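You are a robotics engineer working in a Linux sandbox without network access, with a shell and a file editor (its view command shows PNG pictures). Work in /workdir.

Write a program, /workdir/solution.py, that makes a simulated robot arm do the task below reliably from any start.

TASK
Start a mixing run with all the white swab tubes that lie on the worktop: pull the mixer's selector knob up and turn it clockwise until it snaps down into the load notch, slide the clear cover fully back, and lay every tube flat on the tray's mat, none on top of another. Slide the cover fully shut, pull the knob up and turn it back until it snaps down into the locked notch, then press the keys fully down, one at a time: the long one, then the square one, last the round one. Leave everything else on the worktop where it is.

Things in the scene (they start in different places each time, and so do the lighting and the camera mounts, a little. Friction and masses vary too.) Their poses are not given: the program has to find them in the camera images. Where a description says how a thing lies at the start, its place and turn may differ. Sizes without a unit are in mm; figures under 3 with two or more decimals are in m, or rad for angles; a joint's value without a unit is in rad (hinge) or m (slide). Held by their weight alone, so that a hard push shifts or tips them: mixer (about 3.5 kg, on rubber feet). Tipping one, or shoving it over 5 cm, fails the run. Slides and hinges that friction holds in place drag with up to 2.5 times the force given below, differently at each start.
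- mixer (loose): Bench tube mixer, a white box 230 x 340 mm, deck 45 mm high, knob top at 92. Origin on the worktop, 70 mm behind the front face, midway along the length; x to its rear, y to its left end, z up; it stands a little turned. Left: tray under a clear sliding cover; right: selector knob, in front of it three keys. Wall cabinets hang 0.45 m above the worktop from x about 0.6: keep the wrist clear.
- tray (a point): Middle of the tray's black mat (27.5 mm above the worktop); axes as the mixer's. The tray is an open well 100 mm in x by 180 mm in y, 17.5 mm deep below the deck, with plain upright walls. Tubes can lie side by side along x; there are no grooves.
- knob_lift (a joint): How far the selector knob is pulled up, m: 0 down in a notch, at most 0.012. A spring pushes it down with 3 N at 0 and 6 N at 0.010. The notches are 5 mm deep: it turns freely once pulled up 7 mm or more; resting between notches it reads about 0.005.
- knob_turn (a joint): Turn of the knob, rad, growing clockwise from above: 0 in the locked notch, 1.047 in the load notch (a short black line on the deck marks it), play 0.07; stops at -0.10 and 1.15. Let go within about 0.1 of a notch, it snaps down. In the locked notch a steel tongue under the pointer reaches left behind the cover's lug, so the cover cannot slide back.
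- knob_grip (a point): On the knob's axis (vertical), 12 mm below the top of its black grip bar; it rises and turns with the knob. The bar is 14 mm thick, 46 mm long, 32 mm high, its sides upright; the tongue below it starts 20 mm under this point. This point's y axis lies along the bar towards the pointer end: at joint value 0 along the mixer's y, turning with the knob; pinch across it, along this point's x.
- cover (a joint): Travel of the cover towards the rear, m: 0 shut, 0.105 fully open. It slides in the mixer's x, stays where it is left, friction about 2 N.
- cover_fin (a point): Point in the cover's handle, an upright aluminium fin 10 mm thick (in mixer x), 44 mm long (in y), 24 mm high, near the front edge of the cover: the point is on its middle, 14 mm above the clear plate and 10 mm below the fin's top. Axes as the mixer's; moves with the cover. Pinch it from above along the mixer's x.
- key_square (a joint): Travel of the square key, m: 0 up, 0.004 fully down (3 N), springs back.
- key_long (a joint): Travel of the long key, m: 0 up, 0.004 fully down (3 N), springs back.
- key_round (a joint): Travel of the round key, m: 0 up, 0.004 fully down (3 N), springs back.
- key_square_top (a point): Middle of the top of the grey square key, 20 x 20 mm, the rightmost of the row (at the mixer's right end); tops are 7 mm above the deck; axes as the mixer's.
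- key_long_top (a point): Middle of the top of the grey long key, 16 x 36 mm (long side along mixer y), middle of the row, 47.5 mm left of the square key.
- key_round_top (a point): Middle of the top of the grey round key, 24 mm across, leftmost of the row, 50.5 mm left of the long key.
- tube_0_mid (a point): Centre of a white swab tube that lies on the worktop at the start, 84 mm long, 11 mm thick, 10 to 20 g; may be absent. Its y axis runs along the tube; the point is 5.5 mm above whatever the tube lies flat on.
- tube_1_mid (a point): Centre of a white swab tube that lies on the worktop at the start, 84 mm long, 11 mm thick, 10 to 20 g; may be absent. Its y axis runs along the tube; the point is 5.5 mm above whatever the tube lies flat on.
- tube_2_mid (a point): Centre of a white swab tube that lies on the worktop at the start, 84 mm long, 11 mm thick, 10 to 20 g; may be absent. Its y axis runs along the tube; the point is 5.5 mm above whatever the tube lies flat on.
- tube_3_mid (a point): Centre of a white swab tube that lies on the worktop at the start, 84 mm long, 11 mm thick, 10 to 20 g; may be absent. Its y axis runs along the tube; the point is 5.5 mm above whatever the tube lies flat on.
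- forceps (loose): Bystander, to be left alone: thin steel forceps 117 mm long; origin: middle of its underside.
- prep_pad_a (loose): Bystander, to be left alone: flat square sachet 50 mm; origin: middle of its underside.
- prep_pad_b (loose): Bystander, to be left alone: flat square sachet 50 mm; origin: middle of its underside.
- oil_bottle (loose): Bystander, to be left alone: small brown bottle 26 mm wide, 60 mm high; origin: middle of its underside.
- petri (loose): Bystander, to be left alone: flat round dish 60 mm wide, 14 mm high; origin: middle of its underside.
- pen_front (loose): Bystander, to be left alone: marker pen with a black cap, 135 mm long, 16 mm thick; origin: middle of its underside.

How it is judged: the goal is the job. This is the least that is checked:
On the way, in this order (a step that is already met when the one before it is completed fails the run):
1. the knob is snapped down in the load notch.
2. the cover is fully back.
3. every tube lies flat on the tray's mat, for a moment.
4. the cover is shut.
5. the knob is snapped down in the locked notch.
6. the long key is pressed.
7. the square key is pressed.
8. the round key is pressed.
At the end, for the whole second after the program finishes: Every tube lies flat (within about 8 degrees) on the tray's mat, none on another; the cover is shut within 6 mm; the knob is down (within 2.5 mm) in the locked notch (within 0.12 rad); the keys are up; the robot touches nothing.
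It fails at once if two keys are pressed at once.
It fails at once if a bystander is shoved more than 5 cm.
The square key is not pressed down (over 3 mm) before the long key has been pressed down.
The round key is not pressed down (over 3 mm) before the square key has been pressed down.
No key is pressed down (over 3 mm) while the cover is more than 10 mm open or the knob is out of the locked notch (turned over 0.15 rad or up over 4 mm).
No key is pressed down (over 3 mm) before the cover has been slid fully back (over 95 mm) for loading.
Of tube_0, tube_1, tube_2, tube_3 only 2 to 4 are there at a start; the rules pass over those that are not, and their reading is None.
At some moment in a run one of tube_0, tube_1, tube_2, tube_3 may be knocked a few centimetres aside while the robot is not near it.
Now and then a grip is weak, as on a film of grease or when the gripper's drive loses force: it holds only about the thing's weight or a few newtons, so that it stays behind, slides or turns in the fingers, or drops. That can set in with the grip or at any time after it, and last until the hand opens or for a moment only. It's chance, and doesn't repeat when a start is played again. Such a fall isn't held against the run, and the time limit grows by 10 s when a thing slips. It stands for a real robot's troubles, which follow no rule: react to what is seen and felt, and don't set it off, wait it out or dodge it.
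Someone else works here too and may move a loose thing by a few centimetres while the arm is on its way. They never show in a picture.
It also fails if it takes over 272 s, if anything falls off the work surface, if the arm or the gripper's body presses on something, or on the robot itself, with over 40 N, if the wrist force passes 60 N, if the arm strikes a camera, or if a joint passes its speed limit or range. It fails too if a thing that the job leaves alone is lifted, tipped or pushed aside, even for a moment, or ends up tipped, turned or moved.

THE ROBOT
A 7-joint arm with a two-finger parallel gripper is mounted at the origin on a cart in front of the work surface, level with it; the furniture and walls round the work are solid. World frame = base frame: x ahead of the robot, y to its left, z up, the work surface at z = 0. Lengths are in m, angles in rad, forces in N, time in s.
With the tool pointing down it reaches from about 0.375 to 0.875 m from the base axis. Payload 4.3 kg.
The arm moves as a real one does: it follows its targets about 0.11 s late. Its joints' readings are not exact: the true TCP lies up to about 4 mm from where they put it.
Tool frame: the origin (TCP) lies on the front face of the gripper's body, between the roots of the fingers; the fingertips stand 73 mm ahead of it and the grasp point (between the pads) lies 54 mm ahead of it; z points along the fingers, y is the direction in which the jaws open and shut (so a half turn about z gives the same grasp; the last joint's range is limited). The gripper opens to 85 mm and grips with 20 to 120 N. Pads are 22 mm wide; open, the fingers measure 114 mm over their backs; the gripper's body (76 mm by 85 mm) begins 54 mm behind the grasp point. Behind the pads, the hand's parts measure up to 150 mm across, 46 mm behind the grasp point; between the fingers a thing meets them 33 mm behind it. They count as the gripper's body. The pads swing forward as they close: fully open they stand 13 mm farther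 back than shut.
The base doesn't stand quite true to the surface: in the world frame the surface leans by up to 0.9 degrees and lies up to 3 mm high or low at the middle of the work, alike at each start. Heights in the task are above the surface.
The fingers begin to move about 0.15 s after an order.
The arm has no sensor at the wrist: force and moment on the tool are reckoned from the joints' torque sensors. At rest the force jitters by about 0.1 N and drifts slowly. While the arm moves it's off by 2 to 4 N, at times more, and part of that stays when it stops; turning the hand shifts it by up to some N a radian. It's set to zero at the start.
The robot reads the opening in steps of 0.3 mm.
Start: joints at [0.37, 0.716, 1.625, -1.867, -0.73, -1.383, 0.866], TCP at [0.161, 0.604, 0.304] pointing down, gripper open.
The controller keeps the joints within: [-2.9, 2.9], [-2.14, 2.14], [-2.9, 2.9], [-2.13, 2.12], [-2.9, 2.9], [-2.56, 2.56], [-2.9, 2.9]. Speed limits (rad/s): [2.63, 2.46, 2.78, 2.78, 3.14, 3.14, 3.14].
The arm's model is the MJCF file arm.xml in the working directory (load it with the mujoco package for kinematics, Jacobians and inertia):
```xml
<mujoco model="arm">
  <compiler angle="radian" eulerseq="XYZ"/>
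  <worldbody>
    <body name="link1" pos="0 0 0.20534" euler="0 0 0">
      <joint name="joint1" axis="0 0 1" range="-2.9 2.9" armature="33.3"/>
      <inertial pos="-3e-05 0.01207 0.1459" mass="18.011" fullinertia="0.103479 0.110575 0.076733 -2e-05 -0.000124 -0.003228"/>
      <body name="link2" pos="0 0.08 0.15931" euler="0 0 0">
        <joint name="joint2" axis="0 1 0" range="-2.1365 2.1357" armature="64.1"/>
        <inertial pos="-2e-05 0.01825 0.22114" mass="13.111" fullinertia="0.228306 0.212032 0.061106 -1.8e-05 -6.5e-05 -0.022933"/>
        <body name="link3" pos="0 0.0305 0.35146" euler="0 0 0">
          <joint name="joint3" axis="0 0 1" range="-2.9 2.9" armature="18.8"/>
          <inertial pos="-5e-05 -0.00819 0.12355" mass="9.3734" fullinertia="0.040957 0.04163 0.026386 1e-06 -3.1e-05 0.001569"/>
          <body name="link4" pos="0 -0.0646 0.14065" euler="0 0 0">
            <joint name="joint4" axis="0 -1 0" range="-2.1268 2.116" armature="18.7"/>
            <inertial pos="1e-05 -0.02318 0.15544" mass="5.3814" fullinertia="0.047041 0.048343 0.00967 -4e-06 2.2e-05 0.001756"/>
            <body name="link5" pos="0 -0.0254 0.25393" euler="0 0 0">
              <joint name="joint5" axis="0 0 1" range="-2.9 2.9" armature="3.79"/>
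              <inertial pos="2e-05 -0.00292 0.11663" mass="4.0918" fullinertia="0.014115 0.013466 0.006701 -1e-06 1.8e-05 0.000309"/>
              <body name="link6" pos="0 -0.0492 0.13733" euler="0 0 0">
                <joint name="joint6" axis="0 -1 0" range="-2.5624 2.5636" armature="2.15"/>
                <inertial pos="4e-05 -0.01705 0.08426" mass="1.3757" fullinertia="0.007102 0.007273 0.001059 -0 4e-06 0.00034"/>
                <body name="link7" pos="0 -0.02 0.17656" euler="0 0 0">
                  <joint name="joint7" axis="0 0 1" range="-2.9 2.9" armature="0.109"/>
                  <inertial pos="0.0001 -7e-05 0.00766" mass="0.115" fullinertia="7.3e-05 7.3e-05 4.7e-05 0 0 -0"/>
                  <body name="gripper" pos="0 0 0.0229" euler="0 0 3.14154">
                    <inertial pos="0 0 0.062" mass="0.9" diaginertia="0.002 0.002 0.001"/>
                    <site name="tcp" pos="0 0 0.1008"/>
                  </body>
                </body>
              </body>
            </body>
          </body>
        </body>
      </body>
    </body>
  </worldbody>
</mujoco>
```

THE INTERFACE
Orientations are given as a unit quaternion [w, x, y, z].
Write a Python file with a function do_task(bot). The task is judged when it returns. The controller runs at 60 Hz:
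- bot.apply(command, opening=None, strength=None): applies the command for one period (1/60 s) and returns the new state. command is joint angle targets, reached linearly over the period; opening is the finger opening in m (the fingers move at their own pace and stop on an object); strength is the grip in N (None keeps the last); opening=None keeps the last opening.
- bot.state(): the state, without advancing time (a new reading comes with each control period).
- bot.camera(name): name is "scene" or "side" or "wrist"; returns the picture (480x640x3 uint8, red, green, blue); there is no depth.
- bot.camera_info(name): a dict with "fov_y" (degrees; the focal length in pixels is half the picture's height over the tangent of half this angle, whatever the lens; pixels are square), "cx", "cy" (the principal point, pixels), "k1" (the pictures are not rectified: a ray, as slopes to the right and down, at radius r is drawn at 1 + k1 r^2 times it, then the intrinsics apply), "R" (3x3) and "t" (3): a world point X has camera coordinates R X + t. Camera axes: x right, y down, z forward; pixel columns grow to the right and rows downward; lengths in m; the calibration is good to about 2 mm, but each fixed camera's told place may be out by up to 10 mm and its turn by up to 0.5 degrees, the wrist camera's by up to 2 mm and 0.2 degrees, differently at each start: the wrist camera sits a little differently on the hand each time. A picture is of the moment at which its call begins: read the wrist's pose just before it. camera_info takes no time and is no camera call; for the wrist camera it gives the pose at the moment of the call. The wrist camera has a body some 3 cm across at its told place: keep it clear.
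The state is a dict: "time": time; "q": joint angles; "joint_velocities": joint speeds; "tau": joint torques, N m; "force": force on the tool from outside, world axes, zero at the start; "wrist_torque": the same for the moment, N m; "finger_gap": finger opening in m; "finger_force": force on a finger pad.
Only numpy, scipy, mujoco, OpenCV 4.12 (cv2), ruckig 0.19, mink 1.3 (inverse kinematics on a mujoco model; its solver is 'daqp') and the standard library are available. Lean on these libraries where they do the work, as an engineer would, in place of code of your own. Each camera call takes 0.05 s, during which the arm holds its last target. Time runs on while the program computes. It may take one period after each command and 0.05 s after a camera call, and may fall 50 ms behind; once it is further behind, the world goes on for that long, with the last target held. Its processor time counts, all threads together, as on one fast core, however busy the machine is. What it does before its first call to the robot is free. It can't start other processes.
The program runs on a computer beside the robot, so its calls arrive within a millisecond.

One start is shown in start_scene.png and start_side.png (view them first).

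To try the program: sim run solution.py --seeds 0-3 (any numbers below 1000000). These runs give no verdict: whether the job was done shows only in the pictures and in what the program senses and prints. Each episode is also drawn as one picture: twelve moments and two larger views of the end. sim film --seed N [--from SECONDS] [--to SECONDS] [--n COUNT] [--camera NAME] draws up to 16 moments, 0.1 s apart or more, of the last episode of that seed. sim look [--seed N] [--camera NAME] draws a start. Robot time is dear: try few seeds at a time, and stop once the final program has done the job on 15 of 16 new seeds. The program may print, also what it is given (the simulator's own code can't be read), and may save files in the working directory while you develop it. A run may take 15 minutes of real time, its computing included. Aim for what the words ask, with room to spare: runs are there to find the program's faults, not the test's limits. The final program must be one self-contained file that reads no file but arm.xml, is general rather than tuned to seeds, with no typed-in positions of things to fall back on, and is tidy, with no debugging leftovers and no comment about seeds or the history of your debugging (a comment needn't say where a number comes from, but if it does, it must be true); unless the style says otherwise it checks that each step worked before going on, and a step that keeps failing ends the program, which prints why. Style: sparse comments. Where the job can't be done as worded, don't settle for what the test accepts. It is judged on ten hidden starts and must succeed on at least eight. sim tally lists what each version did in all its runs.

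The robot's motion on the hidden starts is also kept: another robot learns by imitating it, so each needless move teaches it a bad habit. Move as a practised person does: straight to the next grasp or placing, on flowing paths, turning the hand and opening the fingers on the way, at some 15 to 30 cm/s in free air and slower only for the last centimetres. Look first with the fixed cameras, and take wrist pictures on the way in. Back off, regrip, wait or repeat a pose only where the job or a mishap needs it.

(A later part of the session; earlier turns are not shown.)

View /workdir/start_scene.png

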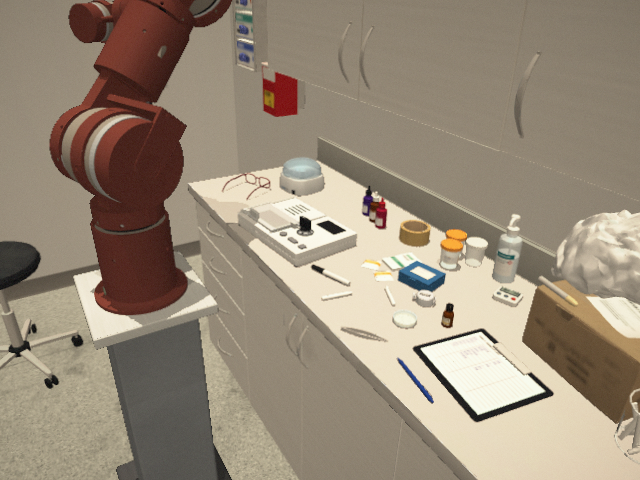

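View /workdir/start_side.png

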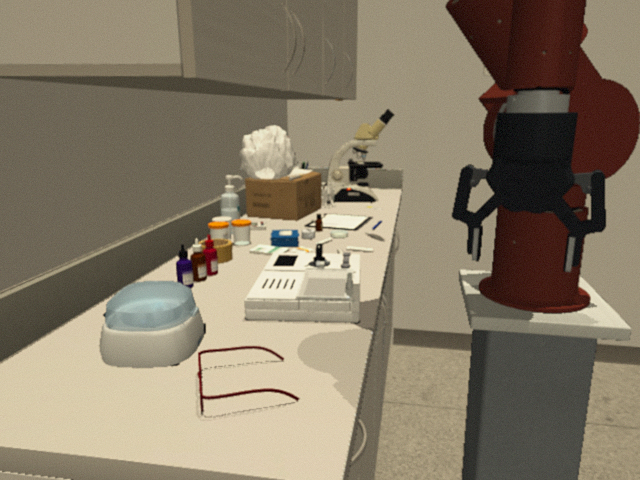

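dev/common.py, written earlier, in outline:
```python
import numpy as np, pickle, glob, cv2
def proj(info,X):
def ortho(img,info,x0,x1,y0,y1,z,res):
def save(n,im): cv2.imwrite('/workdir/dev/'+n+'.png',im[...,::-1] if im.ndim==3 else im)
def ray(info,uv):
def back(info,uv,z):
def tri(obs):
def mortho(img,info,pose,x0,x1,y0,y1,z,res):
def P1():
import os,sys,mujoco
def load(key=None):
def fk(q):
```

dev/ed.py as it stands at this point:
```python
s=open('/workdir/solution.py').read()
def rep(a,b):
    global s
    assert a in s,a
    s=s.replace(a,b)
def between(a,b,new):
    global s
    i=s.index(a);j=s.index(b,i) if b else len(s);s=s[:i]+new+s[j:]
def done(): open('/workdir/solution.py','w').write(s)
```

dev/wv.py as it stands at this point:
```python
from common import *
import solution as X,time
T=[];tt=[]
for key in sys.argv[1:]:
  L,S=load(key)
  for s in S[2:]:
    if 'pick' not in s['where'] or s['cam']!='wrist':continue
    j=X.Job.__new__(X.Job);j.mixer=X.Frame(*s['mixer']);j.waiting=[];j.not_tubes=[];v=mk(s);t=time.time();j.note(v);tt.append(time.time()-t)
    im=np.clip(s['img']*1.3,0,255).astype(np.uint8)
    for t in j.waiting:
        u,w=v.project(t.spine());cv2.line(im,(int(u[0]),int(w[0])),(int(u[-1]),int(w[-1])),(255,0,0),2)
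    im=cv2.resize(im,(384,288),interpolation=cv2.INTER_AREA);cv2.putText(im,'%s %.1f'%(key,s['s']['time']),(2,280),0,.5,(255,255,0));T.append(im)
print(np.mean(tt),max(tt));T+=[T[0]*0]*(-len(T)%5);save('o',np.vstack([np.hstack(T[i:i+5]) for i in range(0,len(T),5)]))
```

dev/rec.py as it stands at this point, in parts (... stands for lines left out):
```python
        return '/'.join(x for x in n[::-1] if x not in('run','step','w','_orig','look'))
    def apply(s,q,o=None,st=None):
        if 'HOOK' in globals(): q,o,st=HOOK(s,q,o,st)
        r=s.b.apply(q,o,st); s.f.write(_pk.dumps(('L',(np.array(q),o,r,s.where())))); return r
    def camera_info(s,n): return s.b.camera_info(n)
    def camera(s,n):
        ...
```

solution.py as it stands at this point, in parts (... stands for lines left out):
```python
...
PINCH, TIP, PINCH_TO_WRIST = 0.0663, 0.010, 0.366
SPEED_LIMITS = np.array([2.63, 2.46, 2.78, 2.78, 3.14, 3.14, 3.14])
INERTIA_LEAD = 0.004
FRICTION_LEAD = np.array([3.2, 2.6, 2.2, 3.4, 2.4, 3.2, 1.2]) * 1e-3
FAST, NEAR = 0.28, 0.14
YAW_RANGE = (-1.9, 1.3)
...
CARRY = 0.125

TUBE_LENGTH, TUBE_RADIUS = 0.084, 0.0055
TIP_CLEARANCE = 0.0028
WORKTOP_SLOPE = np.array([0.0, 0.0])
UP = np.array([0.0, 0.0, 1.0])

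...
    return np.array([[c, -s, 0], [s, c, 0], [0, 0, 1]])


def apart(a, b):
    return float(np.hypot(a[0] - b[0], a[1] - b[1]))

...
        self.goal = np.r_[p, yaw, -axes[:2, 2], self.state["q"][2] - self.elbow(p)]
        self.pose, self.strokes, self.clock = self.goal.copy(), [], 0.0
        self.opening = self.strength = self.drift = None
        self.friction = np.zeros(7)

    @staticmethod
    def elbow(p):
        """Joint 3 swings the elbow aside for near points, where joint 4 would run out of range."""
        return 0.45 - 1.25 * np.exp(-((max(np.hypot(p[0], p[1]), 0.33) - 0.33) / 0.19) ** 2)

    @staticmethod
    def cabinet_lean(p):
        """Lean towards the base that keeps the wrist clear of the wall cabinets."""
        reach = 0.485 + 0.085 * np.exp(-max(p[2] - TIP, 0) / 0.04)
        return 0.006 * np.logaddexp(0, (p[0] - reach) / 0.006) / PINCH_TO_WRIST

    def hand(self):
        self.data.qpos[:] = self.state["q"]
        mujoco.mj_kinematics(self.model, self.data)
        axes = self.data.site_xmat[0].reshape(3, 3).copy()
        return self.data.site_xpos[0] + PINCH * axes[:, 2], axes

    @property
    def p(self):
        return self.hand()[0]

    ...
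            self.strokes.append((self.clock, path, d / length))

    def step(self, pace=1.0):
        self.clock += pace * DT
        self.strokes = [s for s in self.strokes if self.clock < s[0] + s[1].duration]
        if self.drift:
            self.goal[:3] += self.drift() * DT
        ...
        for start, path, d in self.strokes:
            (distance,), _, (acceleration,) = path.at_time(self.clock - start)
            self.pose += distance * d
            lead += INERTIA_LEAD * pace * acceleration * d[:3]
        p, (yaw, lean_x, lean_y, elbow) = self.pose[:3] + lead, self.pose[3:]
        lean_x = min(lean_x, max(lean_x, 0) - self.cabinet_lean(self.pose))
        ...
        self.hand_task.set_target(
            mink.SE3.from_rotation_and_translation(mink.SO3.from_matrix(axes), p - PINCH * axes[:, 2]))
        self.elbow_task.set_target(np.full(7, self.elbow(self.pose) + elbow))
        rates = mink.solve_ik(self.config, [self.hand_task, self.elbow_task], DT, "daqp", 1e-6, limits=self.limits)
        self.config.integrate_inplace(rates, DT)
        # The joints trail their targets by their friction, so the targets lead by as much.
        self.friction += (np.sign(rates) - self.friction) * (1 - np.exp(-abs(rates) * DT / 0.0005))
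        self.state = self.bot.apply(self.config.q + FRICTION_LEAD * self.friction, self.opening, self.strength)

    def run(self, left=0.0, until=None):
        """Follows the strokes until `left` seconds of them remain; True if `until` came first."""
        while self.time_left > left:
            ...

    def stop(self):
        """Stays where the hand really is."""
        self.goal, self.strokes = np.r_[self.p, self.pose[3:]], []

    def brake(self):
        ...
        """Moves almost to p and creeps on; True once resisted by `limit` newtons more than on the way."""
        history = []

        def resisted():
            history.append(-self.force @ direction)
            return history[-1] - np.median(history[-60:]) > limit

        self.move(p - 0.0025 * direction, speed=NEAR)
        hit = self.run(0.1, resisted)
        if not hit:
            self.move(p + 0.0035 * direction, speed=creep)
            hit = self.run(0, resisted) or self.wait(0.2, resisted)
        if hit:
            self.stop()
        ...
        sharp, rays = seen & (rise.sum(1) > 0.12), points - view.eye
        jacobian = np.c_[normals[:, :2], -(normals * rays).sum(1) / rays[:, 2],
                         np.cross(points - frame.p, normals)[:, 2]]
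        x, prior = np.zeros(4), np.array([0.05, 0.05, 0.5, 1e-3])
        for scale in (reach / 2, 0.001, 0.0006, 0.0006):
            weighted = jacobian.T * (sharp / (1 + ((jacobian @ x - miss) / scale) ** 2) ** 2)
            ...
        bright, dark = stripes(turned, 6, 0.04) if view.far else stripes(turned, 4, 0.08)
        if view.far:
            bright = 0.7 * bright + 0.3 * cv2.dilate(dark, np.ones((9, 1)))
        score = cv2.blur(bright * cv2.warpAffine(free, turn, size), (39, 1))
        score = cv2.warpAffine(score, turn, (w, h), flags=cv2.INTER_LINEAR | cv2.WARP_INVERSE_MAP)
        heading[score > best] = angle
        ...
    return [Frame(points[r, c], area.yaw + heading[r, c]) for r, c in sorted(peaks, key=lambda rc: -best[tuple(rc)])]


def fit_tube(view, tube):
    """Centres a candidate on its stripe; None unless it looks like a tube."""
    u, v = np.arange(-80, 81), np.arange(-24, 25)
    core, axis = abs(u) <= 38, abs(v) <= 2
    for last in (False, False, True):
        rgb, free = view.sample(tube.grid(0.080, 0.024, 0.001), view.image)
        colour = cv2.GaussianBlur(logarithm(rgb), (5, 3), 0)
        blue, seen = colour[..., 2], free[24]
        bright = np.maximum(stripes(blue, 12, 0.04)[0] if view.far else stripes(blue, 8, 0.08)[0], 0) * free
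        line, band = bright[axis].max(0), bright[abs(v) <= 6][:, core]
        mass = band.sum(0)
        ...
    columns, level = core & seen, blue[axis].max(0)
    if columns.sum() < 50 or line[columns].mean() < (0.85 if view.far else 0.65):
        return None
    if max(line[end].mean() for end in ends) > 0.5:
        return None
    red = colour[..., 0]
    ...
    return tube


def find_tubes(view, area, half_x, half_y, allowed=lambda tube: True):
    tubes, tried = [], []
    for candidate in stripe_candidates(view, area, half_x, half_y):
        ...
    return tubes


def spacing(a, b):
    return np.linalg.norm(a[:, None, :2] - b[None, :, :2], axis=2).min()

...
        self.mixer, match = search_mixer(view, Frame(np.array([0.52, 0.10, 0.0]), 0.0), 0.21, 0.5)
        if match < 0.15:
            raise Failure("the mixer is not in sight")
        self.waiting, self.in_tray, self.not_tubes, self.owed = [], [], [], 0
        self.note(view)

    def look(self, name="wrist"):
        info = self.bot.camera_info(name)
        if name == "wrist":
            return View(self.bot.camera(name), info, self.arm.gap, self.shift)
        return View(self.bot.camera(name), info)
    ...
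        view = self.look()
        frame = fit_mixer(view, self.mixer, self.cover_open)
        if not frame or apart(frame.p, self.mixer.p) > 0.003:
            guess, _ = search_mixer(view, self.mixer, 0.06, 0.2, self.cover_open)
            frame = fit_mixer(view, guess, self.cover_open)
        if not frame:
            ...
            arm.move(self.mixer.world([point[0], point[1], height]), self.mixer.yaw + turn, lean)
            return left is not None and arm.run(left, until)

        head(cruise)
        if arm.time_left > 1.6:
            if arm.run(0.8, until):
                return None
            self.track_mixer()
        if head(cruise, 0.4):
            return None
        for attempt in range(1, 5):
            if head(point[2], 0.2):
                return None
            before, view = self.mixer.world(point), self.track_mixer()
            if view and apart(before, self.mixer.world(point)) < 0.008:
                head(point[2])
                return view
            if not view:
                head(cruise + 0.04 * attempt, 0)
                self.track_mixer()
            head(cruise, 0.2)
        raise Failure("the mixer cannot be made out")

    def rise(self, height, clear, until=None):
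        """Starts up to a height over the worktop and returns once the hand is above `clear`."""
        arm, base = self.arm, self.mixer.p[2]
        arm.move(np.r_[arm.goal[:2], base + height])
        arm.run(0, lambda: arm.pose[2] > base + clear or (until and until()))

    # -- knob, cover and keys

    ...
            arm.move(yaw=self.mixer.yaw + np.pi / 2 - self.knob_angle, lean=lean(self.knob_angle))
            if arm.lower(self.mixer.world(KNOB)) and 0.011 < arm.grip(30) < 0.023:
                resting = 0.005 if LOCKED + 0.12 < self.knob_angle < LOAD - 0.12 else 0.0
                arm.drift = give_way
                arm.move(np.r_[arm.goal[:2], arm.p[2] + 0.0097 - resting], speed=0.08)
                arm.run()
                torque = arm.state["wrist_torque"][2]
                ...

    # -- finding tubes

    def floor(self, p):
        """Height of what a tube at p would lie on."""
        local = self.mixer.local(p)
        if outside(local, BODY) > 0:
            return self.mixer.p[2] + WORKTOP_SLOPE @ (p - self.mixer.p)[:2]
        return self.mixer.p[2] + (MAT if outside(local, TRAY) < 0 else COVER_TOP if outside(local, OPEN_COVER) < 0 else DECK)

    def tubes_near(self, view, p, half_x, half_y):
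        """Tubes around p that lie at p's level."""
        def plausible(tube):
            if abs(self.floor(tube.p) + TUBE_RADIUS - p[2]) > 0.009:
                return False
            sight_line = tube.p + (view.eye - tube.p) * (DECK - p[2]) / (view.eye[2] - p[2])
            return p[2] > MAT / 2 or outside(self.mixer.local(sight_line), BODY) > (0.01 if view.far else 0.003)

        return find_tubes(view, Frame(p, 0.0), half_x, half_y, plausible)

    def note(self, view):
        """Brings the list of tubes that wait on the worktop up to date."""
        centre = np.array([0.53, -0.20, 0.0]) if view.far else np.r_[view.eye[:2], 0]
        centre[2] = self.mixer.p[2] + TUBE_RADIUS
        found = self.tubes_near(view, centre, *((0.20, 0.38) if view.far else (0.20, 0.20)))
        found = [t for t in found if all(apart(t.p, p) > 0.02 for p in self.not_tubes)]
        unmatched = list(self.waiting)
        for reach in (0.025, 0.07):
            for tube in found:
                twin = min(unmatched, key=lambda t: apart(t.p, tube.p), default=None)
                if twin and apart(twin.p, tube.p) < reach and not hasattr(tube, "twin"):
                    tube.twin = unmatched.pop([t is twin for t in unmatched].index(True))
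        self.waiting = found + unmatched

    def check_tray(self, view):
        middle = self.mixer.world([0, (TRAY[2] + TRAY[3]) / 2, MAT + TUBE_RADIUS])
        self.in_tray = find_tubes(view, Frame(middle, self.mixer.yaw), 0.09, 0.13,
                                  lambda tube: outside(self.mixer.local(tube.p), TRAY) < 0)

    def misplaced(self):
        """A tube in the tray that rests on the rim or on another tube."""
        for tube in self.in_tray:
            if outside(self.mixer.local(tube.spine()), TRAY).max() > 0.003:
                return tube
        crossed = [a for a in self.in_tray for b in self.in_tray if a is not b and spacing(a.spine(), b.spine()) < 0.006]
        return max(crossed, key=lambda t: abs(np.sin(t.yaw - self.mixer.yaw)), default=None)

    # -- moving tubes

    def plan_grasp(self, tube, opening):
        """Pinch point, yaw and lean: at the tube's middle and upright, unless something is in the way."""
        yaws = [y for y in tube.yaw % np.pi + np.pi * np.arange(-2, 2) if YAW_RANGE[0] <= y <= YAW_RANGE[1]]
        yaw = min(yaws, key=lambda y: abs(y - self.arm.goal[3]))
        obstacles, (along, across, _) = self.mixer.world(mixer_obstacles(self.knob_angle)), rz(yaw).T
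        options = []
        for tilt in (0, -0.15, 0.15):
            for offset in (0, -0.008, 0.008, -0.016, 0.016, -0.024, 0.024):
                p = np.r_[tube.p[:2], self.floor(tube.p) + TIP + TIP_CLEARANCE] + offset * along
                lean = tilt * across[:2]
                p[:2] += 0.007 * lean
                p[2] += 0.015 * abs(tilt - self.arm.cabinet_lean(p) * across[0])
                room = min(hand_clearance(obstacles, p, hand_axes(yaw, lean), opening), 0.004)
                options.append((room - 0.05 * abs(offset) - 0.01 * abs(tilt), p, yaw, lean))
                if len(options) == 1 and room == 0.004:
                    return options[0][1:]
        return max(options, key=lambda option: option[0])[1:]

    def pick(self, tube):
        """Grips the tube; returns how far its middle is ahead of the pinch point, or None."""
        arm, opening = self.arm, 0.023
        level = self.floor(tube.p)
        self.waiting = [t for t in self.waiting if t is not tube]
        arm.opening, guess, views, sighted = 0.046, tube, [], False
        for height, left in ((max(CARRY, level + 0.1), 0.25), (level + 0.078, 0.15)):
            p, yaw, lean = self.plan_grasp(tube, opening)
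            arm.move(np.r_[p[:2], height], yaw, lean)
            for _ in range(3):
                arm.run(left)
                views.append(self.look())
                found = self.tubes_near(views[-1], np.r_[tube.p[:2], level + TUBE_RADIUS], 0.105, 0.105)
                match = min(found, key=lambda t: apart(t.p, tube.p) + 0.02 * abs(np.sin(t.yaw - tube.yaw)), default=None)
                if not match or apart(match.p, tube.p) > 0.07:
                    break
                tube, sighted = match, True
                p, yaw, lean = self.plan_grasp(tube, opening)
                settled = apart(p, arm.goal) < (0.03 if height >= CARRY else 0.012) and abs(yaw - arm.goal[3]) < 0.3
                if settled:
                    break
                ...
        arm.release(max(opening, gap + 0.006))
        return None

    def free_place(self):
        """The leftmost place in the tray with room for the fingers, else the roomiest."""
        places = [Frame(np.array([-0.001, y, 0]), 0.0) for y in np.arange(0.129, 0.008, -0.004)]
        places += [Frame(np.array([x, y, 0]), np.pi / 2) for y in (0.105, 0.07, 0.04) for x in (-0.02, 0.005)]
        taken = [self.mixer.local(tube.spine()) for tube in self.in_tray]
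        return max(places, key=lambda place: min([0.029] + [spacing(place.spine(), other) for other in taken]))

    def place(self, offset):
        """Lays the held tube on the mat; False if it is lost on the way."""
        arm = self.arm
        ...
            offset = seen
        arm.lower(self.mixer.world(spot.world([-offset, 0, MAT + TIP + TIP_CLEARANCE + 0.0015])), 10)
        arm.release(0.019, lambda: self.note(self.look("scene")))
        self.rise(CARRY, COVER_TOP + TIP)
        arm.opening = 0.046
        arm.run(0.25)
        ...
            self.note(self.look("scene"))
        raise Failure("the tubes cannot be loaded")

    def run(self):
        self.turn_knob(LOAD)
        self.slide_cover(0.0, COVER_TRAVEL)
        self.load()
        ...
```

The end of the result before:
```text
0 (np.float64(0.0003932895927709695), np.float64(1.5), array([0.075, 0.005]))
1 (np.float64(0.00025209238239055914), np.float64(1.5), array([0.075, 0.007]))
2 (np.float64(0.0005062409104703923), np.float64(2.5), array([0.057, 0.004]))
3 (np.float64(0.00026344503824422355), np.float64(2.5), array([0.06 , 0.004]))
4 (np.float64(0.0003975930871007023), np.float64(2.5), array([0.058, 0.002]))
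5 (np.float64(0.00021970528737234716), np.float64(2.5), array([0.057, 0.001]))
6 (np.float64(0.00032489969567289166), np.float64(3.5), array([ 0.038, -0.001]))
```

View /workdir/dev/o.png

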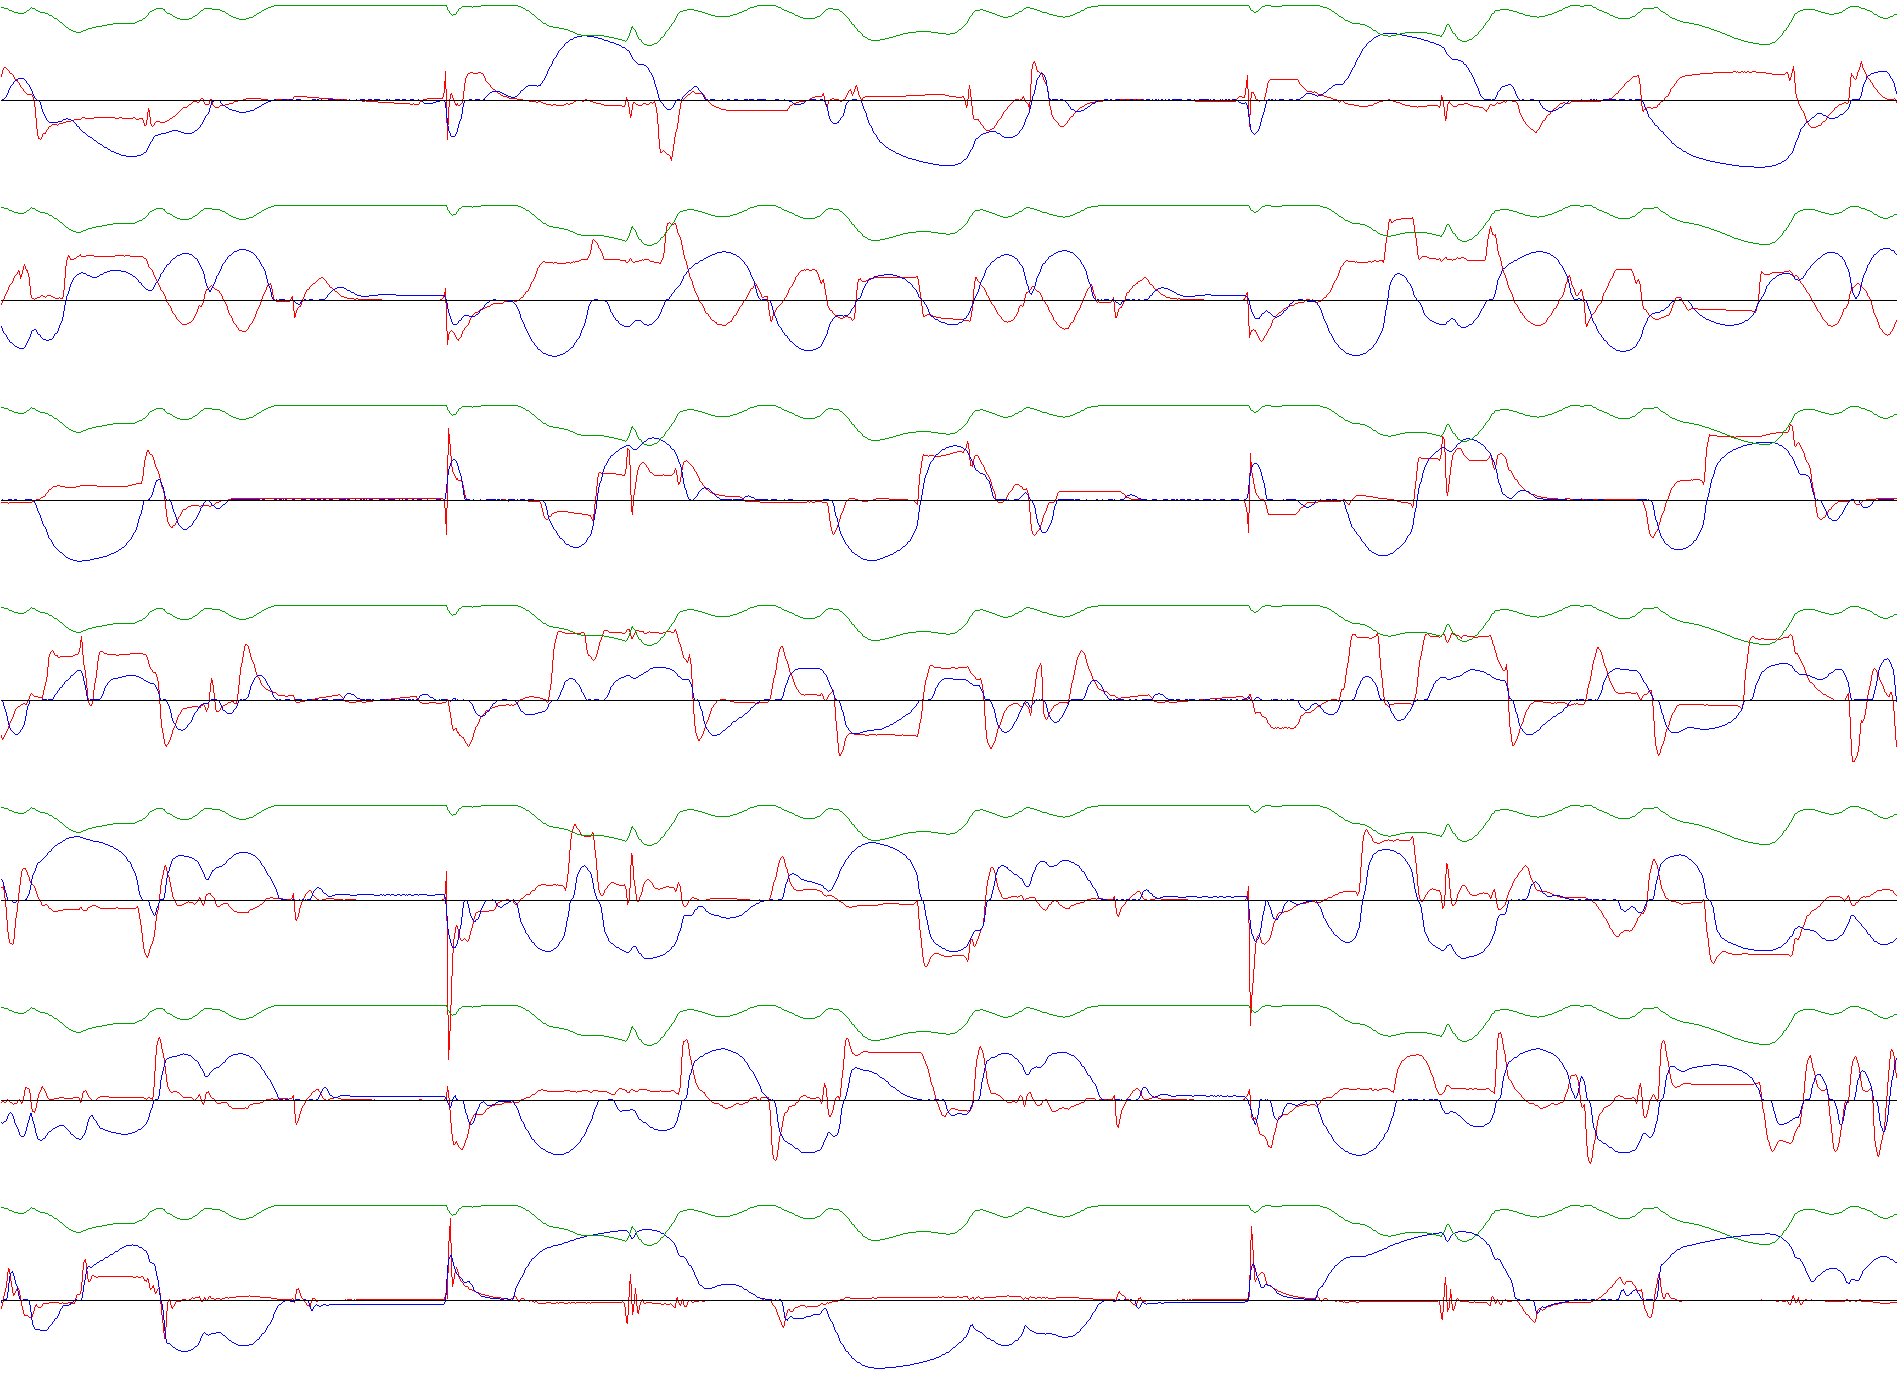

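```bash
cd /workdir/dev; cat >> common.py <<'E'
def clearance(q):
    fk(q);w=_d.xpos[6];R=_d.xmat[6].reshape(3,3);a=np.linspace(0,6.28,40);ring=np.c_[np.cos(a),0*a,np.sin(a)]*.057
    P=np.vstack([w+(ring+[0,y,0])@R.T for y in np.linspace(-.035,.12,6)])
    R5=_d.xmat[5].reshape(3,3);P=np.vstack([P]+[_d.xpos[5]+np.c_[np.cos(a)*.06,np.sin(a)*.06,a*0+z]@R5.T for z in(-.2,-.1,0,.05,.09)])
    d=lambda x,z:np.where((P[:,0]>x)&(P[:,2]>z),-np.minimum(P[:,0]-x,P[:,2]-z),np.hypot(np.maximum(x-P[:,0],0),np.maximum(z-P[:,2],0))).min()
    return min(d(.6,.45),d(.568,.53))
E
cat > cl.py <<'E'
from common import *
import solution as X
os.chdir('..')
class B:
    q=np.array([0.37,0.716,1.625,-1.867,-0.73,-1.383,0.866])
    def state(s):return dict(q=s.q,time=0,force=np.zeros(3),finger_gap=0)
    def apply(s,q,o,t):s.q=q;return s.state()
a=X.Arm(B())
for y in(.3,.1,-.1,-.3,-.48):
  for x in(.37,.45,.5,.55,.6,.66):
    r=[]
    for z in(.2,.125,.08,.04,.013):
        a.move([x,y,z],0);a.run();a.wait(.2);r.append('%3d'%(clearance(a.bot.q)*1e3)+('!' if np.linalg.norm(a.p-a.goal[:3])>.001 else ' '))
    print(y,x,*r,a.bot.q.round(2),round(a.cabinet_lean(a.goal),2))
print(clearance(load(1)[0][-1][2]['q']),fk(load(1)[0][-1][2]['q'])[0])
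E
python - <<'E'
from ed import *
between("        # The joints trail","\n    def run(","""        self.state = self.bot.apply(self.config.q + self.friction_lead(rates, pace), self.opening, self.strength)

    def friction_lead(self, rates, pace):
        \"\"\"Makes up for joint friction until the servos have done so, which they do only at low speed.\"\"\"
        self.friction += (FRICTION * np.sign(rates) - self.friction) * (1 - np.exp(-abs(rates) * DT / 0.001))
        if self.gentle:
            self.absorbed = self.friction.copy()
        elif abs(rates).max() < 0.4 * pace:
            self.absorbed += (self.friction - self.absorbed) * DT / 0.15
        return self.friction - self.absorbed
""")
rep("FRICTION_LEAD = np.array([3.2, 2.6, 2.2, 3.4, 2.4, 3.2, 1.2])","FRICTION = np.array([3.0, 2.4, 2.4, 3.8, 2.8, 2.6, 0.0])")
rep("self.friction = np.zeros(7)","self.friction, self.absorbed, self.gentle = np.zeros(7), np.zeros(7), False")
done()
E
python cl.py
```

```text
0.3 0.37 143  145  157  174  182  [ 0.95  0.79 -0.24 -1.91  0.37 -0.48  0.44] 0.0
0.3 0.45  65   70   88  103  112  [ 0.62  0.75  0.09 -1.89 -0.12 -0.51  0.78] 0.0
0.3 0.5  31   36   53   58   69  [ 0.46  0.76  0.24 -1.83 -0.3  -0.59  0.88] 0.0
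0.3 0.55  35   44   58   39   29  [ 0.35  0.8   0.34 -1.73 -0.4  -0.67  0.9 ] 0.0
0.3 0.6  38   61   74   54   24  [ 0.29  0.82  0.4  -1.74 -0.6  -0.63  1.05] 0.1
0.3 0.66  48   72   75   71   40  [ 0.23  0.84  0.43 -1.79 -1.   -0.53  1.37] 0.26
0.1 0.37 139  113  112  113  113  [ 0.81  0.96 -0.71 -1.99  1.1  -0.64 -0.65] 0.0
0.1 0.45  59   66   86   87   90  [ 0.54  0.81 -0.33 -1.92  0.51 -0.5  -0.15] 0.0
0.1 0.5  23   29   45   50   63  [ 0.34  0.76 -0.06 -1.91  0.09 -0.48  0.21] 0.0
0.1 0.55  24   31   44   29   27  [ 0.15  0.75  0.16 -1.87 -0.21 -0.54  0.45] 0.0
0.1 0.6  25   45   55   43   22  [ 0.03  0.75  0.3  -1.91 -0.53 -0.47  0.72] 0.1
0.1 0.66  32   70!  58!  67!  38  [-0.09  0.77  0.4  -2.   -1.16 -0.34  1.26] 0.26
-0.1 0.37  77   64   75   84   90  [ 0.28  0.96 -0.71 -1.98  1.1  -0.64 -1.18] 0.0
-0.1 0.45  23   23   38   40   49  [ 0.1   0.81 -0.33 -1.92  0.51 -0.5  -0.58] 0.0
-0.1 0.5   6   12   25   31   46  [-0.06  0.76 -0.06 -1.91  0.09 -0.48 -0.18] 0.0
-0.1 0.55  20   32   42   29   29  [-0.21  0.75  0.16 -1.87 -0.21 -0.54  0.09] 0.0
-0.1 0.6  22   35   41   31   22  [-0.31  0.74  0.3  -1.9  -0.45 -0.46  0.3 ] 0.1
-0.1 0.66  17   46   39!  66!  32  [-0.42  0.76  0.4  -1.98 -0.95 -0.28  0.74] 0.26
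-0.3 0.37  63   65   80   91   97  [-0.42  0.79 -0.24 -1.91  0.37 -0.48 -0.92] 0.0
-0.3 0.45   5   16   40   50   65  [-0.56  0.75  0.09 -1.89 -0.12 -0.51 -0.39] 0.0
-0.3 0.5 -19   -1   11   24   44  [-0.62  0.76  0.24 -1.83 -0.3  -0.59 -0.2 ] 0.0
-0.3 0.55 -18    0   14   13   22  [-0.65  0.8   0.34 -1.73 -0.39 -0.67 -0.1 ] 0.0
-0.3 0.6 -19    4   18   21   17  [-0.68  0.82  0.4  -1.71 -0.45 -0.61 -0.05] 0.1
-0.3 0.66 -25   10   21   38   20  [-0.71  0.83  0.43 -1.73 -0.51 -0.43 -0.  ] 0.26
-0.48 0.37  65   74   94  112  123  [-1.04  0.78  0.3  -1.78 -0.36 -0.63 -0.53] 0.0
-0.48 0.45  -3   11   35   48   64  [-1.    0.84  0.39 -1.64 -0.43 -0.74 -0.41] 0.0
-0.48 0.5 -35   -8   -3    9   30  [-0.95  0.89  0.42 -1.53 -0.45 -0.82 -0.36] 0.0
-0.48 0.55 -38  -12  -10   -5   13  [-0.9   0.94  0.44 -1.4  -0.45 -0.9  -0.34] 0.0
-0.48 0.6 -41  -13  -13   -6    8  [-0.89  0.96  0.44 -1.35 -0.41 -0.84 -0.36] 0.1
-0.48 0.66 -43  -21  -19   -7    5  [-0.88  0.98  0.45 -1.33 -0.33 -0.69 -0.43] 0.26
-0.004069294756283814 [ 0.60857286 -0.38694475  0.12548346]
```

```bash
cd /workdir/dev; python - <<'E'
from ed import *
between("    @staticmethod\n    def elbow","    def hand(self)",'''    @staticmethod
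    def elbow(p):
        """Joint 3: aside for near points, where joint 4 would run out of range, and on the right
        such that the wrist's housing does not point at the cabinets."""
        nearness = np.exp(-((max(np.hypot(p[0], p[1]), 0.33) - 0.33) / 0.19) ** 2)
        return 0.4 - 1.2 * nearness + 1.3 * soft_ramp(-p[1] - 0.2, 0.06)

    @staticmethod
    def cabinet_lean(p):
        """Lean towards the base that keeps the wrist clear of the wall cabinets."""
        below = np.exp(-max(p[2] - TIP, 0) / 0.04)
        reach = 0.56 * below + (1 - below) * (0.48 - 0.03 * (1 - np.tanh((p[1] + 0.08) / 0.1)) / 2)
        return np.arcsin(min(soft_ramp(p[0] - reach, 0.006) / PINCH_TO_WRIST, 0.7))

''')
rep("def apart(",'''def soft_ramp(x, width):
    return width * np.logaddexp(0, x / width)


def apart(''')
rep("""        rates = mink.solve_ik(self.config, [self.hand_task, self.elbow_task], DT, "daqp", 1e-6, limits=self.limits)
        self.config.integrate_inplace(rates, DT)
""","""        span = max(pace, 1) * DT
        rates = mink.solve_ik(self.config, [self.hand_task, self.elbow_task], span, "daqp", 1e-6, limits=self.limits)
        self.config.integrate_inplace(rates, span)
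""")
rep("self.friction_lead(rates, pace)","self.friction_lead(rates, span)")
rep("def friction_lead(self, rates, pace)","def friction_lead(self, rates, span)")
rep("abs(rates) * DT / 0.001","abs(rates) * span / 0.001")
rep("< 0.4 * pace:","< 0.4:");rep("self.absorbed) * DT / 0.15","self.absorbed) * span / 0.15")
rep("INERTIA_LEAD * pace *","INERTIA_LEAD * min(pace, 1) *")
rep("self.friction, self.absorbed, self.gentle = np.zeros(7), np.zeros(7), False","self.friction, self.absorbed = np.zeros((2, 7))\n        self.touching, self.behind = False, 0.0")
rep("if self.gentle:","if self.touching:")
rep("""        self.clock += pace * DT
""","""        pace, self.behind = pace + self.behind, 0.0
        self.clock += pace * DT
""")
rep("    def run(self, left=0.0",'''    def bridge_picture(self):
        """The target is held for three periods during a picture: half is gone ahead, half caught up."""
        if self.strokes:
            self.step(2.5)
            self.behind = 1.5

    def run(self, left=0.0''')
rep("""        self.goal, self.strokes = np.r_[self.p, self.pose[3:]], []""","""        self.goal, self.strokes, self.touching = np.r_[self.p, self.pose[3:]], [], True""")
rep("""        self.move(p - 0.0025 * direction, speed=NEAR)
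        hit = self.run(0.1, resisted)
        if not hit:
""","""        self.move(p - 0.0025 * direction, speed=NEAR)
        hit = self.run(0.1, lambda: excess() > limit + 7)
        if not hit:
            self.touching = True
""")
rep("""        def resisted():
            history.append(-self.force @ direction)
            return history[-1] - np.median(history[-60:]) > limit
""","""        def excess():
            history.append(-self.force @ direction)
            return history[-1] - np.median(history[-60:])
""")
rep("self.run(0, resisted) or self.wait(0.2, resisted)","self.run(0, lambda: excess() > limit) or self.wait(0.2, lambda: excess() > limit)")
rep("""        info = self.bot.camera_info(name)
""","""        self.arm.bridge_picture()
        info = self.bot.camera_info(name)
""")
rep("guess, _ = search_mixer(view, self.mixer, 0.06, 0.2, self.cover_open)","guess, _ = search_mixer(view, self.mixer, 0.066, 0.2, self.cover_open)")
rep("np.array([0.05, 0.05, 0.5, 1e-3])","np.array([0.05, 0.05, 200 if cover_open else 1, 1e-3])")
between("        head(cruise)\n","        raise Failure(\"the mixer cannot","""        head(cruise)
        if arm.time_left > 1.6:
            if arm.run(0.85, until):
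                return None
            self.track_mixer()
        for attempt in range(1, 5):
            if head(cruise, 0.45) or head(point[2], 0.33):
                return None
            before, view = self.mixer.world(point), self.track_mixer()
            if view and apart(before, self.mixer.world(point)) < 0.008:
                head(point[2])
                return view
            if not view:
                head(cruise + 0.03 * attempt, 0)
                self.track_mixer()
""")
rep("""        arm.run(0, lambda: arm.pose[2] > base + clear or (until and until()))""","""        arm.run(0, lambda: arm.pose[2] > base + clear or (until and until()))
        arm.touching = False""")
rep("arm.drift = give_way","arm.drift, arm.touching = give_way, True")
rep("arm.p[2] + 0.0097 - resting","arm.p[2] + 0.0093 - resting")
# stripes need both sides in view
rep("""        score = cv2.blur(bright * cv2.warpAffine(free, turn, size), (39, 1))""","""        score = cv2.blur(bright * cv2.erode(cv2.warpAffine(free, turn, size), np.ones((9, 1))), (39, 1))""")
rep("def fit_tube(view, tube):\n    \"\"\"Centres a candidate on its stripe; None unless it looks like a tube.\"\"\"","def fit_tube(view, tube, whole):\n    \"\"\"Centres a candidate on its stripe; None unless it looks like a tube, all in view if `whole`.\"\"\"")
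rep("""        blue, seen = colour[..., 2], free[24]
""","""        free = cv2.erode(free.astype(np.uint8), np.ones((17, 1))) > 0
        blue, seen = colour[..., 2], free[24]
""")
rep("""    if max(line[end].mean() for end in ends) > 0.5:""","""    if max(line[end].mean() for end in ends) > 0.5 or (whole and not free[abs(v) <= 8][:, abs(u) < 62].all()):""")
between("def find_tubes","def spacing","""def find_tubes(view, area, half_x, half_y, allowed, whole=False):
    tubes, tried = [], []
    for candidate in stripe_candidates(view, area, half_x, half_y):
        if allowed(candidate) and all(apart(candidate.p, p) > 0.008 for p in tried):
            tried.append(candidate.p)
            tube = fit_tube(view, candidate, whole)
            if tube and allowed(tube) and all(apart(tube.p, other.p) > 0.008 for other in tubes):
                tubes.append(tube)
    return tubes


def white_on_mat(view, mixer):
    \"\"\"Points, in the mixer's frame, where something white lies over the black mat; one per 2 x 2 mm.\"\"\"
    points = Frame(np.array([0, (TRAY[2] + TRAY[3]) / 2, MAT + TUBE_RADIUS]), 0.0).grid(0.048, 0.090, 0.002)
    shade, free = view.sample(mixer.world(points), view.shade)
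    eye = mixer.local(view.eye)
    for height, margin in ((MAT, 0.002), (COVER_TOP, 0.005)):
        free &= outside(eye + (points - eye) * (eye[2] - height) / (eye[2] - points[..., 2:]), TRAY) < -margin
    stands_out = cv2.morphologyEx(np.where(free, shade, 0), cv2.MORPH_TOPHAT, np.ones((25, 25))) > 0.6
    return points[free & stands_out & (shade > np.percentile(view.shade[::8, ::8], 90) - 0.95)]


""")
rep("self.waiting, self.in_tray, self.not_tubes, self.owed = [], [], [], 0","self.waiting, self.in_tray, self.not_tubes = [], [], []\n        self.white, self.loaded, self.total = np.zeros((0, 3)), 0, 0")
between("    def floor(self","    # -- moving tubes",'''    def floor(self, p):
        """Height of what a tube at p would lie on."""
        local = self.mixer.local(p)
        if outside(local, BODY) > 0:
            return self.mixer.p[2] + WORKTOP_SLOPE @ (p - self.mixer.p)[:2]
        if outside(local, TRAY) < 0:
            return self.mixer.p[2] + MAT
        return self.mixer.p[2] + (COVER_TOP if outside(local, OPEN_COVER) < 0 else DECK)

    def tubes_near(self, view, p, half_x, half_y, whole=False):
        """Tubes around p that lie at p's level."""
        def plausible(tube):
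            if outside(tube.p, REACH) > 0 or abs(self.floor(tube.p) + TUBE_RADIUS - p[2]) > 0.009:
                return False
            sight_line = tube.p + (view.eye - tube.p) * (DECK - p[2]) / (view.eye[2] - p[2])
            return p[2] > MAT / 2 or outside(self.mixer.local(sight_line), BODY) > (0.01 if view.far else 0.003)

        return find_tubes(view, Frame(p, 0.0), half_x, half_y, plausible, whole)

    def note(self, view):
        """Brings the list of tubes that wait on the worktop up to date."""
        height = self.mixer.p[2] + TUBE_RADIUS
        if view.far:
            found = self.tubes_near(view, np.array([0.52, -0.20, height]), 0.19, 0.38)
            found = [t for t in found if all(apart(t.p, p) > 0.02 for p in self.not_tubes)]
        else:
            found = self.tubes_near(view, np.r_[view.eye[:2], height], 0.20, 0.22, whole=True)
        self.remember(found)

    def remember(self, found):
        """A tube seen for the first time close to one that is no longer seen is that one, moved."""
        new = [t for t in found if all(apart(t.p, old.p) > 0.025 for old in self.waiting)]
        self.waiting = found + [old for old in self.waiting if all(apart(t.p, old.p) > 0.025 for t in found)
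                                and all(apart(t.p, old.p) > 0.07 for t in new)]

    def check_tray(self, view):
        middle = self.mixer.world([0, (TRAY[2] + TRAY[3]) / 2, MAT + TUBE_RADIUS])
        self.in_tray = find_tubes(view, Frame(middle, self.mixer.yaw), 0.09, 0.13,
                                  lambda tube: outside(self.mixer.local(tube.p), TRAY) < -0.003)
        self.white = white_on_mat(view, self.mixer)
        by_area = len(self.white) * 0.002 ** 2 / (TUBE_LENGTH * 2 * TUBE_RADIUS)
        self.loaded = max(len(self.in_tray), round(by_area))

    def misplaced(self):
        """A tube in the tray that rests on the rim or on another tube."""
        for tube in self.in_tray:
            if outside(self.mixer.local(tube.spine()), TRAY).max() > 0.003:
                return tube
        crossed = [a for a in self.in_tray for b in self.in_tray if a is not b and spacing(a.spine(), b.spine()) < 0.006]
        return max(crossed, key=lambda t: abs(np.sin(t.yaw - self.mixer.yaw)), default=None)

    def all_found(self):
        return self.loaded + len(self.waiting) >= self.total

    def search(self):
        """Looks for a lost tube: from where the hand is, then from above the mixer and the worktop."""
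        arm = self.arm
        arm.opening = 0.085
        self.rise(CARRY, CARRY)
        self.note(self.look("scene"))
        self.note(self.look())
        over_mixer = [self.mixer.world([x, y, 0.19]) for x, y in ((-0.045, -0.03), (-0.06, 0.08), (-0.02, -0.14))]
        for p in over_mixer + [self.mixer.world([-0.04, y, 0.17]) for y in (-0.32, -0.52)]:
            if self.all_found():
                return
            arm.move(p, self.mixer.yaw, (0, 0))
            arm.run(0.1)
            view = self.track_mixer() or self.look()
            if apart(p, self.mixer.world([0, 0.07, 0])) < 0.13:
                self.check_tray(view)
            if not self.all_found():
                self.note(view)
            if not self.all_found():
                self.note(self.look("scene"))
            if not self.all_found():
                self.remember(self.tubes_on_deck(view)[:1])
        if not self.all_found():
            raise Failure("a tube is lost and cannot be found")

    def tubes_on_deck(self, view):
        return self.tubes_near(view, self.mixer.world([0.045, 0, DECK + TUBE_RADIUS]), 0.19, 0.22, whole=True)

''')
rep("TIP_CLEARANCE =","REACH = (0.33, 0.67, -0.60, 0.50)\nTIP_CLEARANCE =")
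between("    def pick(self","    def free_place",'''    def sight(self, tube):
        """The tube as the wrist camera sees it now, or None, and the view."""
        view = self.look()
        found = self.tubes_near(view, np.r_[tube.p[:2], self.floor(tube.p) + TUBE_RADIUS], 0.105, 0.105)
        found = [t for t in found if apart(t.p, tube.p) < 0.07]
        return min(found, key=lambda t: apart(t.p, tube.p) + 0.03 * abs(np.sin(t.yaw - tube.yaw)), default=None), view

    def reach_for(self, tube):
        """Brings the open fingers round the tube. Returns it and the first view, or None if it is not there."""
        arm = self.arm

        def head(height=None, back=0.0):
            p, yaw, lean = self.plan_grasp(tube)
            arm.move(np.r_[p[:2], arm.goal[2] if height is None else height] - back * rz(yaw)[:, 0], yaw, lean)
            return p

        for _ in range(4):
            arm.opening, level = 0.042, self.floor(tube.p)
            high = max(CARRY, level + 0.1)
            for height, back, left in ((high, 0, 0.42), (high, 0, 0), (high - 0.02, 0.03, 0)):
                head(height, back)
                arm.run(left)
                seen, view = self.sight(tube)
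                if seen:
                    break
            else:
                return None
            tube = seen
            p = head()
            arm.run(0.6)
            arm.move(p, speed=NEAR)
            arm.run(0, lambda: arm.pose[2] < level + 0.092)
            seen, _ = self.sight(tube)
            moved = seen and (apart(seen.p, tube.p) > 0.012 or abs(np.sin(seen.yaw - tube.yaw)) > 0.3)
            tube = seen or tube
            if not moved:
                arm.opening = TUBE_OPENING
                arm.lower(head())
                return tube, view
            arm.brake()
        raise Failure("a tube keeps moving")

    def pick(self, guess):
        """Grips a tube; returns how far its middle is ahead of the pinch point, or None."""
        arm, from_tray = self.arm, guess in self.in_tray
        self.waiting = [t for t in self.waiting if t is not guess]
        self.in_tray = [t for t in self.in_tray if t is not guess]
        reached = self.reach_for(guess)
        if not reached:
            print("no tube here after all")
            self.not_tubes.append(guess.p)
            self.total -= 1
            return None
        tube, view = reached
        gap = arm.grip(20, lambda: self.note(view))
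        self.waiting = [t for t in self.waiting if apart(t.p, tube.p) > 0.012]
        if from_tray:
            self.loaded -= 1
            self.white = self.white[[spacing(p[None], self.mixer.local(tube.spine())) > 0.009 for p in self.white]]
        if 0.008 < gap < 0.0135:
            self.total = max(self.total, self.loaded + len(self.waiting) + 1)
            return (tube.p - arm.p) @ arm.hand()[1][:, 0]
        print("the fingers missed the tube")
        if gap < 0.0135:
            self.waiting.append(tube)
        arm.release(max(TUBE_OPENING, gap + 0.006))
        return None

''')
rep("def plan_grasp(self, tube, opening):","def plan_grasp(self, tube):")
rep("hand_axes(yaw, lean), opening)","hand_axes(yaw, lean), TUBE_OPENING)")
rep("TIP_CLEARANCE = 0.0028","TUBE_OPENING, TIP_CLEARANCE = 0.023, 0.0028")
between("        taken = [self","    def place(","""        if not len(self.white):
            return places[0]
        return max(places, key=lambda place: min(spacing(place.spine(), self.white), 0.024))

""")
between("        self.rise(CARRY, COVER_TOP + TIP)","    def run(self):\n        self.turn",'''        self.rise(CARRY, COVER_TOP + TIP + 0.01)
        arm.opening = 0.042
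        arm.run(0, lambda: arm.pose[2] > self.mixer.p[2] + 0.11)
        self.check_tray(self.track_mixer() or self.look())
        print('tray',[(self.mixer.local(t.p).round(3)[:2].tolist(),round(float(t.yaw-self.mixer.yaw),2)) for t in self.in_tray],len(self.white),self.loaded,len(self.waiting),self.total)
        return True

    def load(self):
        self.note(self.look("scene"))
        for _ in range(14):
            if not self.all_found():
                self.search()
            tube = self.misplaced() or min(self.waiting, key=lambda t: apart(t.p, self.mixer.p), default=None)
            if not tube:
                return
            offset = self.pick(tube)
            if offset is None:
                self.rise(CARRY, CARRY - 0.02)
                self.note(self.look("scene"))
            elif not self.place(offset):
                print("the tube slipped")
                self.arm.brake()
        raise Failure("the tubes cannot be loaded")

''')
rep("WORKTOP_SLOPE = np.array([0.0, 0.0])","WORKTOP_SLOPE = np.array([-0.003, -0.003])")
done()
s=open('rec.py').read().replace("r=s.b.apply(q,o,st); ","r=s.b.apply(q,o,st); r2=r; r=dict(r,pose=s.job.arm.pose.copy()); ");open('rec.py','w').write(s)
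E
python cl.py | awk '$2>0.44'; python wv.py 1
```

```text
0.3 0.45  64   70   88  102  111  [ 0.64  0.76  0.05 -1.87 -0.07 -0.52  0.74] 0.0
0.3 0.5  36   40   56   57   68  [ 0.49  0.77  0.2  -1.81 -0.25 -0.59  0.84] 0.0
0.3 0.55  40   50   64   46   30  [ 0.38  0.81  0.29 -1.72 -0.35 -0.66  0.87] 0.01
0.3 0.6  45   70   83   64   32  [ 0.32  0.81  0.35 -1.76 -0.61 -0.58  1.07] 0.13
0.3 0.66  64   79   81   78   53  [ 0.27  0.84  0.38 -1.82 -1.07 -0.48  1.45] 0.29
0.1 0.45  59   66   84   85   88  [ 0.55  0.82 -0.35 -1.91  0.54 -0.51 -0.17] 0.0
0.1 0.5  29   34   49   50   63  [ 0.36  0.77 -0.09 -1.89  0.13 -0.49  0.17] 0.0
0.1 0.55  30   38   50   36   29  [ 0.18  0.76  0.12 -1.86 -0.17 -0.53  0.41] 0.01
0.1 0.6  33   52   63   54   28  [ 0.07  0.74  0.26 -1.93 -0.53 -0.41  0.73] 0.13
0.1 0.66  46!  60   61   67!  52  [-0.07  0.77  0.35 -2.03 -1.32 -0.29  1.42] 0.29
-0.1 0.45  24   23   37   39   48  [ 0.11  0.82 -0.33 -1.91  0.52 -0.5  -0.59] 0.0
-0.1 0.5  26   27   38   30   44  [-0.05  0.76 -0.08 -1.9   0.11 -0.49 -0.2 ] 0.0
-0.1 0.55  39   52   64   44   29  [-0.19  0.75  0.13 -1.86 -0.18 -0.53  0.06] 0.01
-0.1 0.6  47   59   64   50   28  [-0.3   0.74  0.27 -1.92 -0.44 -0.4   0.3 ] 0.13
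-0.1 0.66  47   64!  46!  60!  44  [-0.42  0.76  0.36 -2.03 -1.16 -0.21  0.93] 0.3
-0.3 0.45  13   25   50   62   78  [-0.64  0.72  0.19 -1.94 -0.27 -0.51 -0.26] 0.0
-0.3 0.5  13   24   43   38   55  [-0.7   0.75  0.34 -1.87 -0.42 -0.59 -0.09] 0.0
-0.3 0.55  14   30   52   44   30  [-0.73  0.79  0.44 -1.78 -0.5  -0.67 -0.01] 0.01
-0.3 0.6  13   39   65   55   30  [-0.76  0.8   0.5  -1.79 -0.57 -0.56  0.05] 0.13
-0.3 0.66   3   48   70!  70   40  [-0.8   0.82  0.53 -1.82 -0.72 -0.38  0.17] 0.3
-0.48 0.45  14   30   59   73   89  [-1.22  0.84  0.7  -1.76 -0.73 -0.82 -0.16] 0.0
-0.48 0.5   9   22   41   34   50  [-1.16  0.9   0.73 -1.65 -0.74 -0.89 -0.14] 0.0
-0.48 0.55   8   22   41   29   21  [-1.1   0.95  0.75 -1.52 -0.74 -0.96 -0.13] 0.01
-0.48 0.6   6   26   40   32   19  [-1.1   0.96  0.76 -1.51 -0.72 -0.85 -0.14] 0.13
-0.48 0.66   1   34   42   43   28  [-1.1   0.98  0.76 -1.51 -0.71 -0.68 -0.15] 0.3
-0.004069294756283814 [ 0.60857286 -0.38694475  0.12548346]
0.03322091102600098 0.041327476501464844
```

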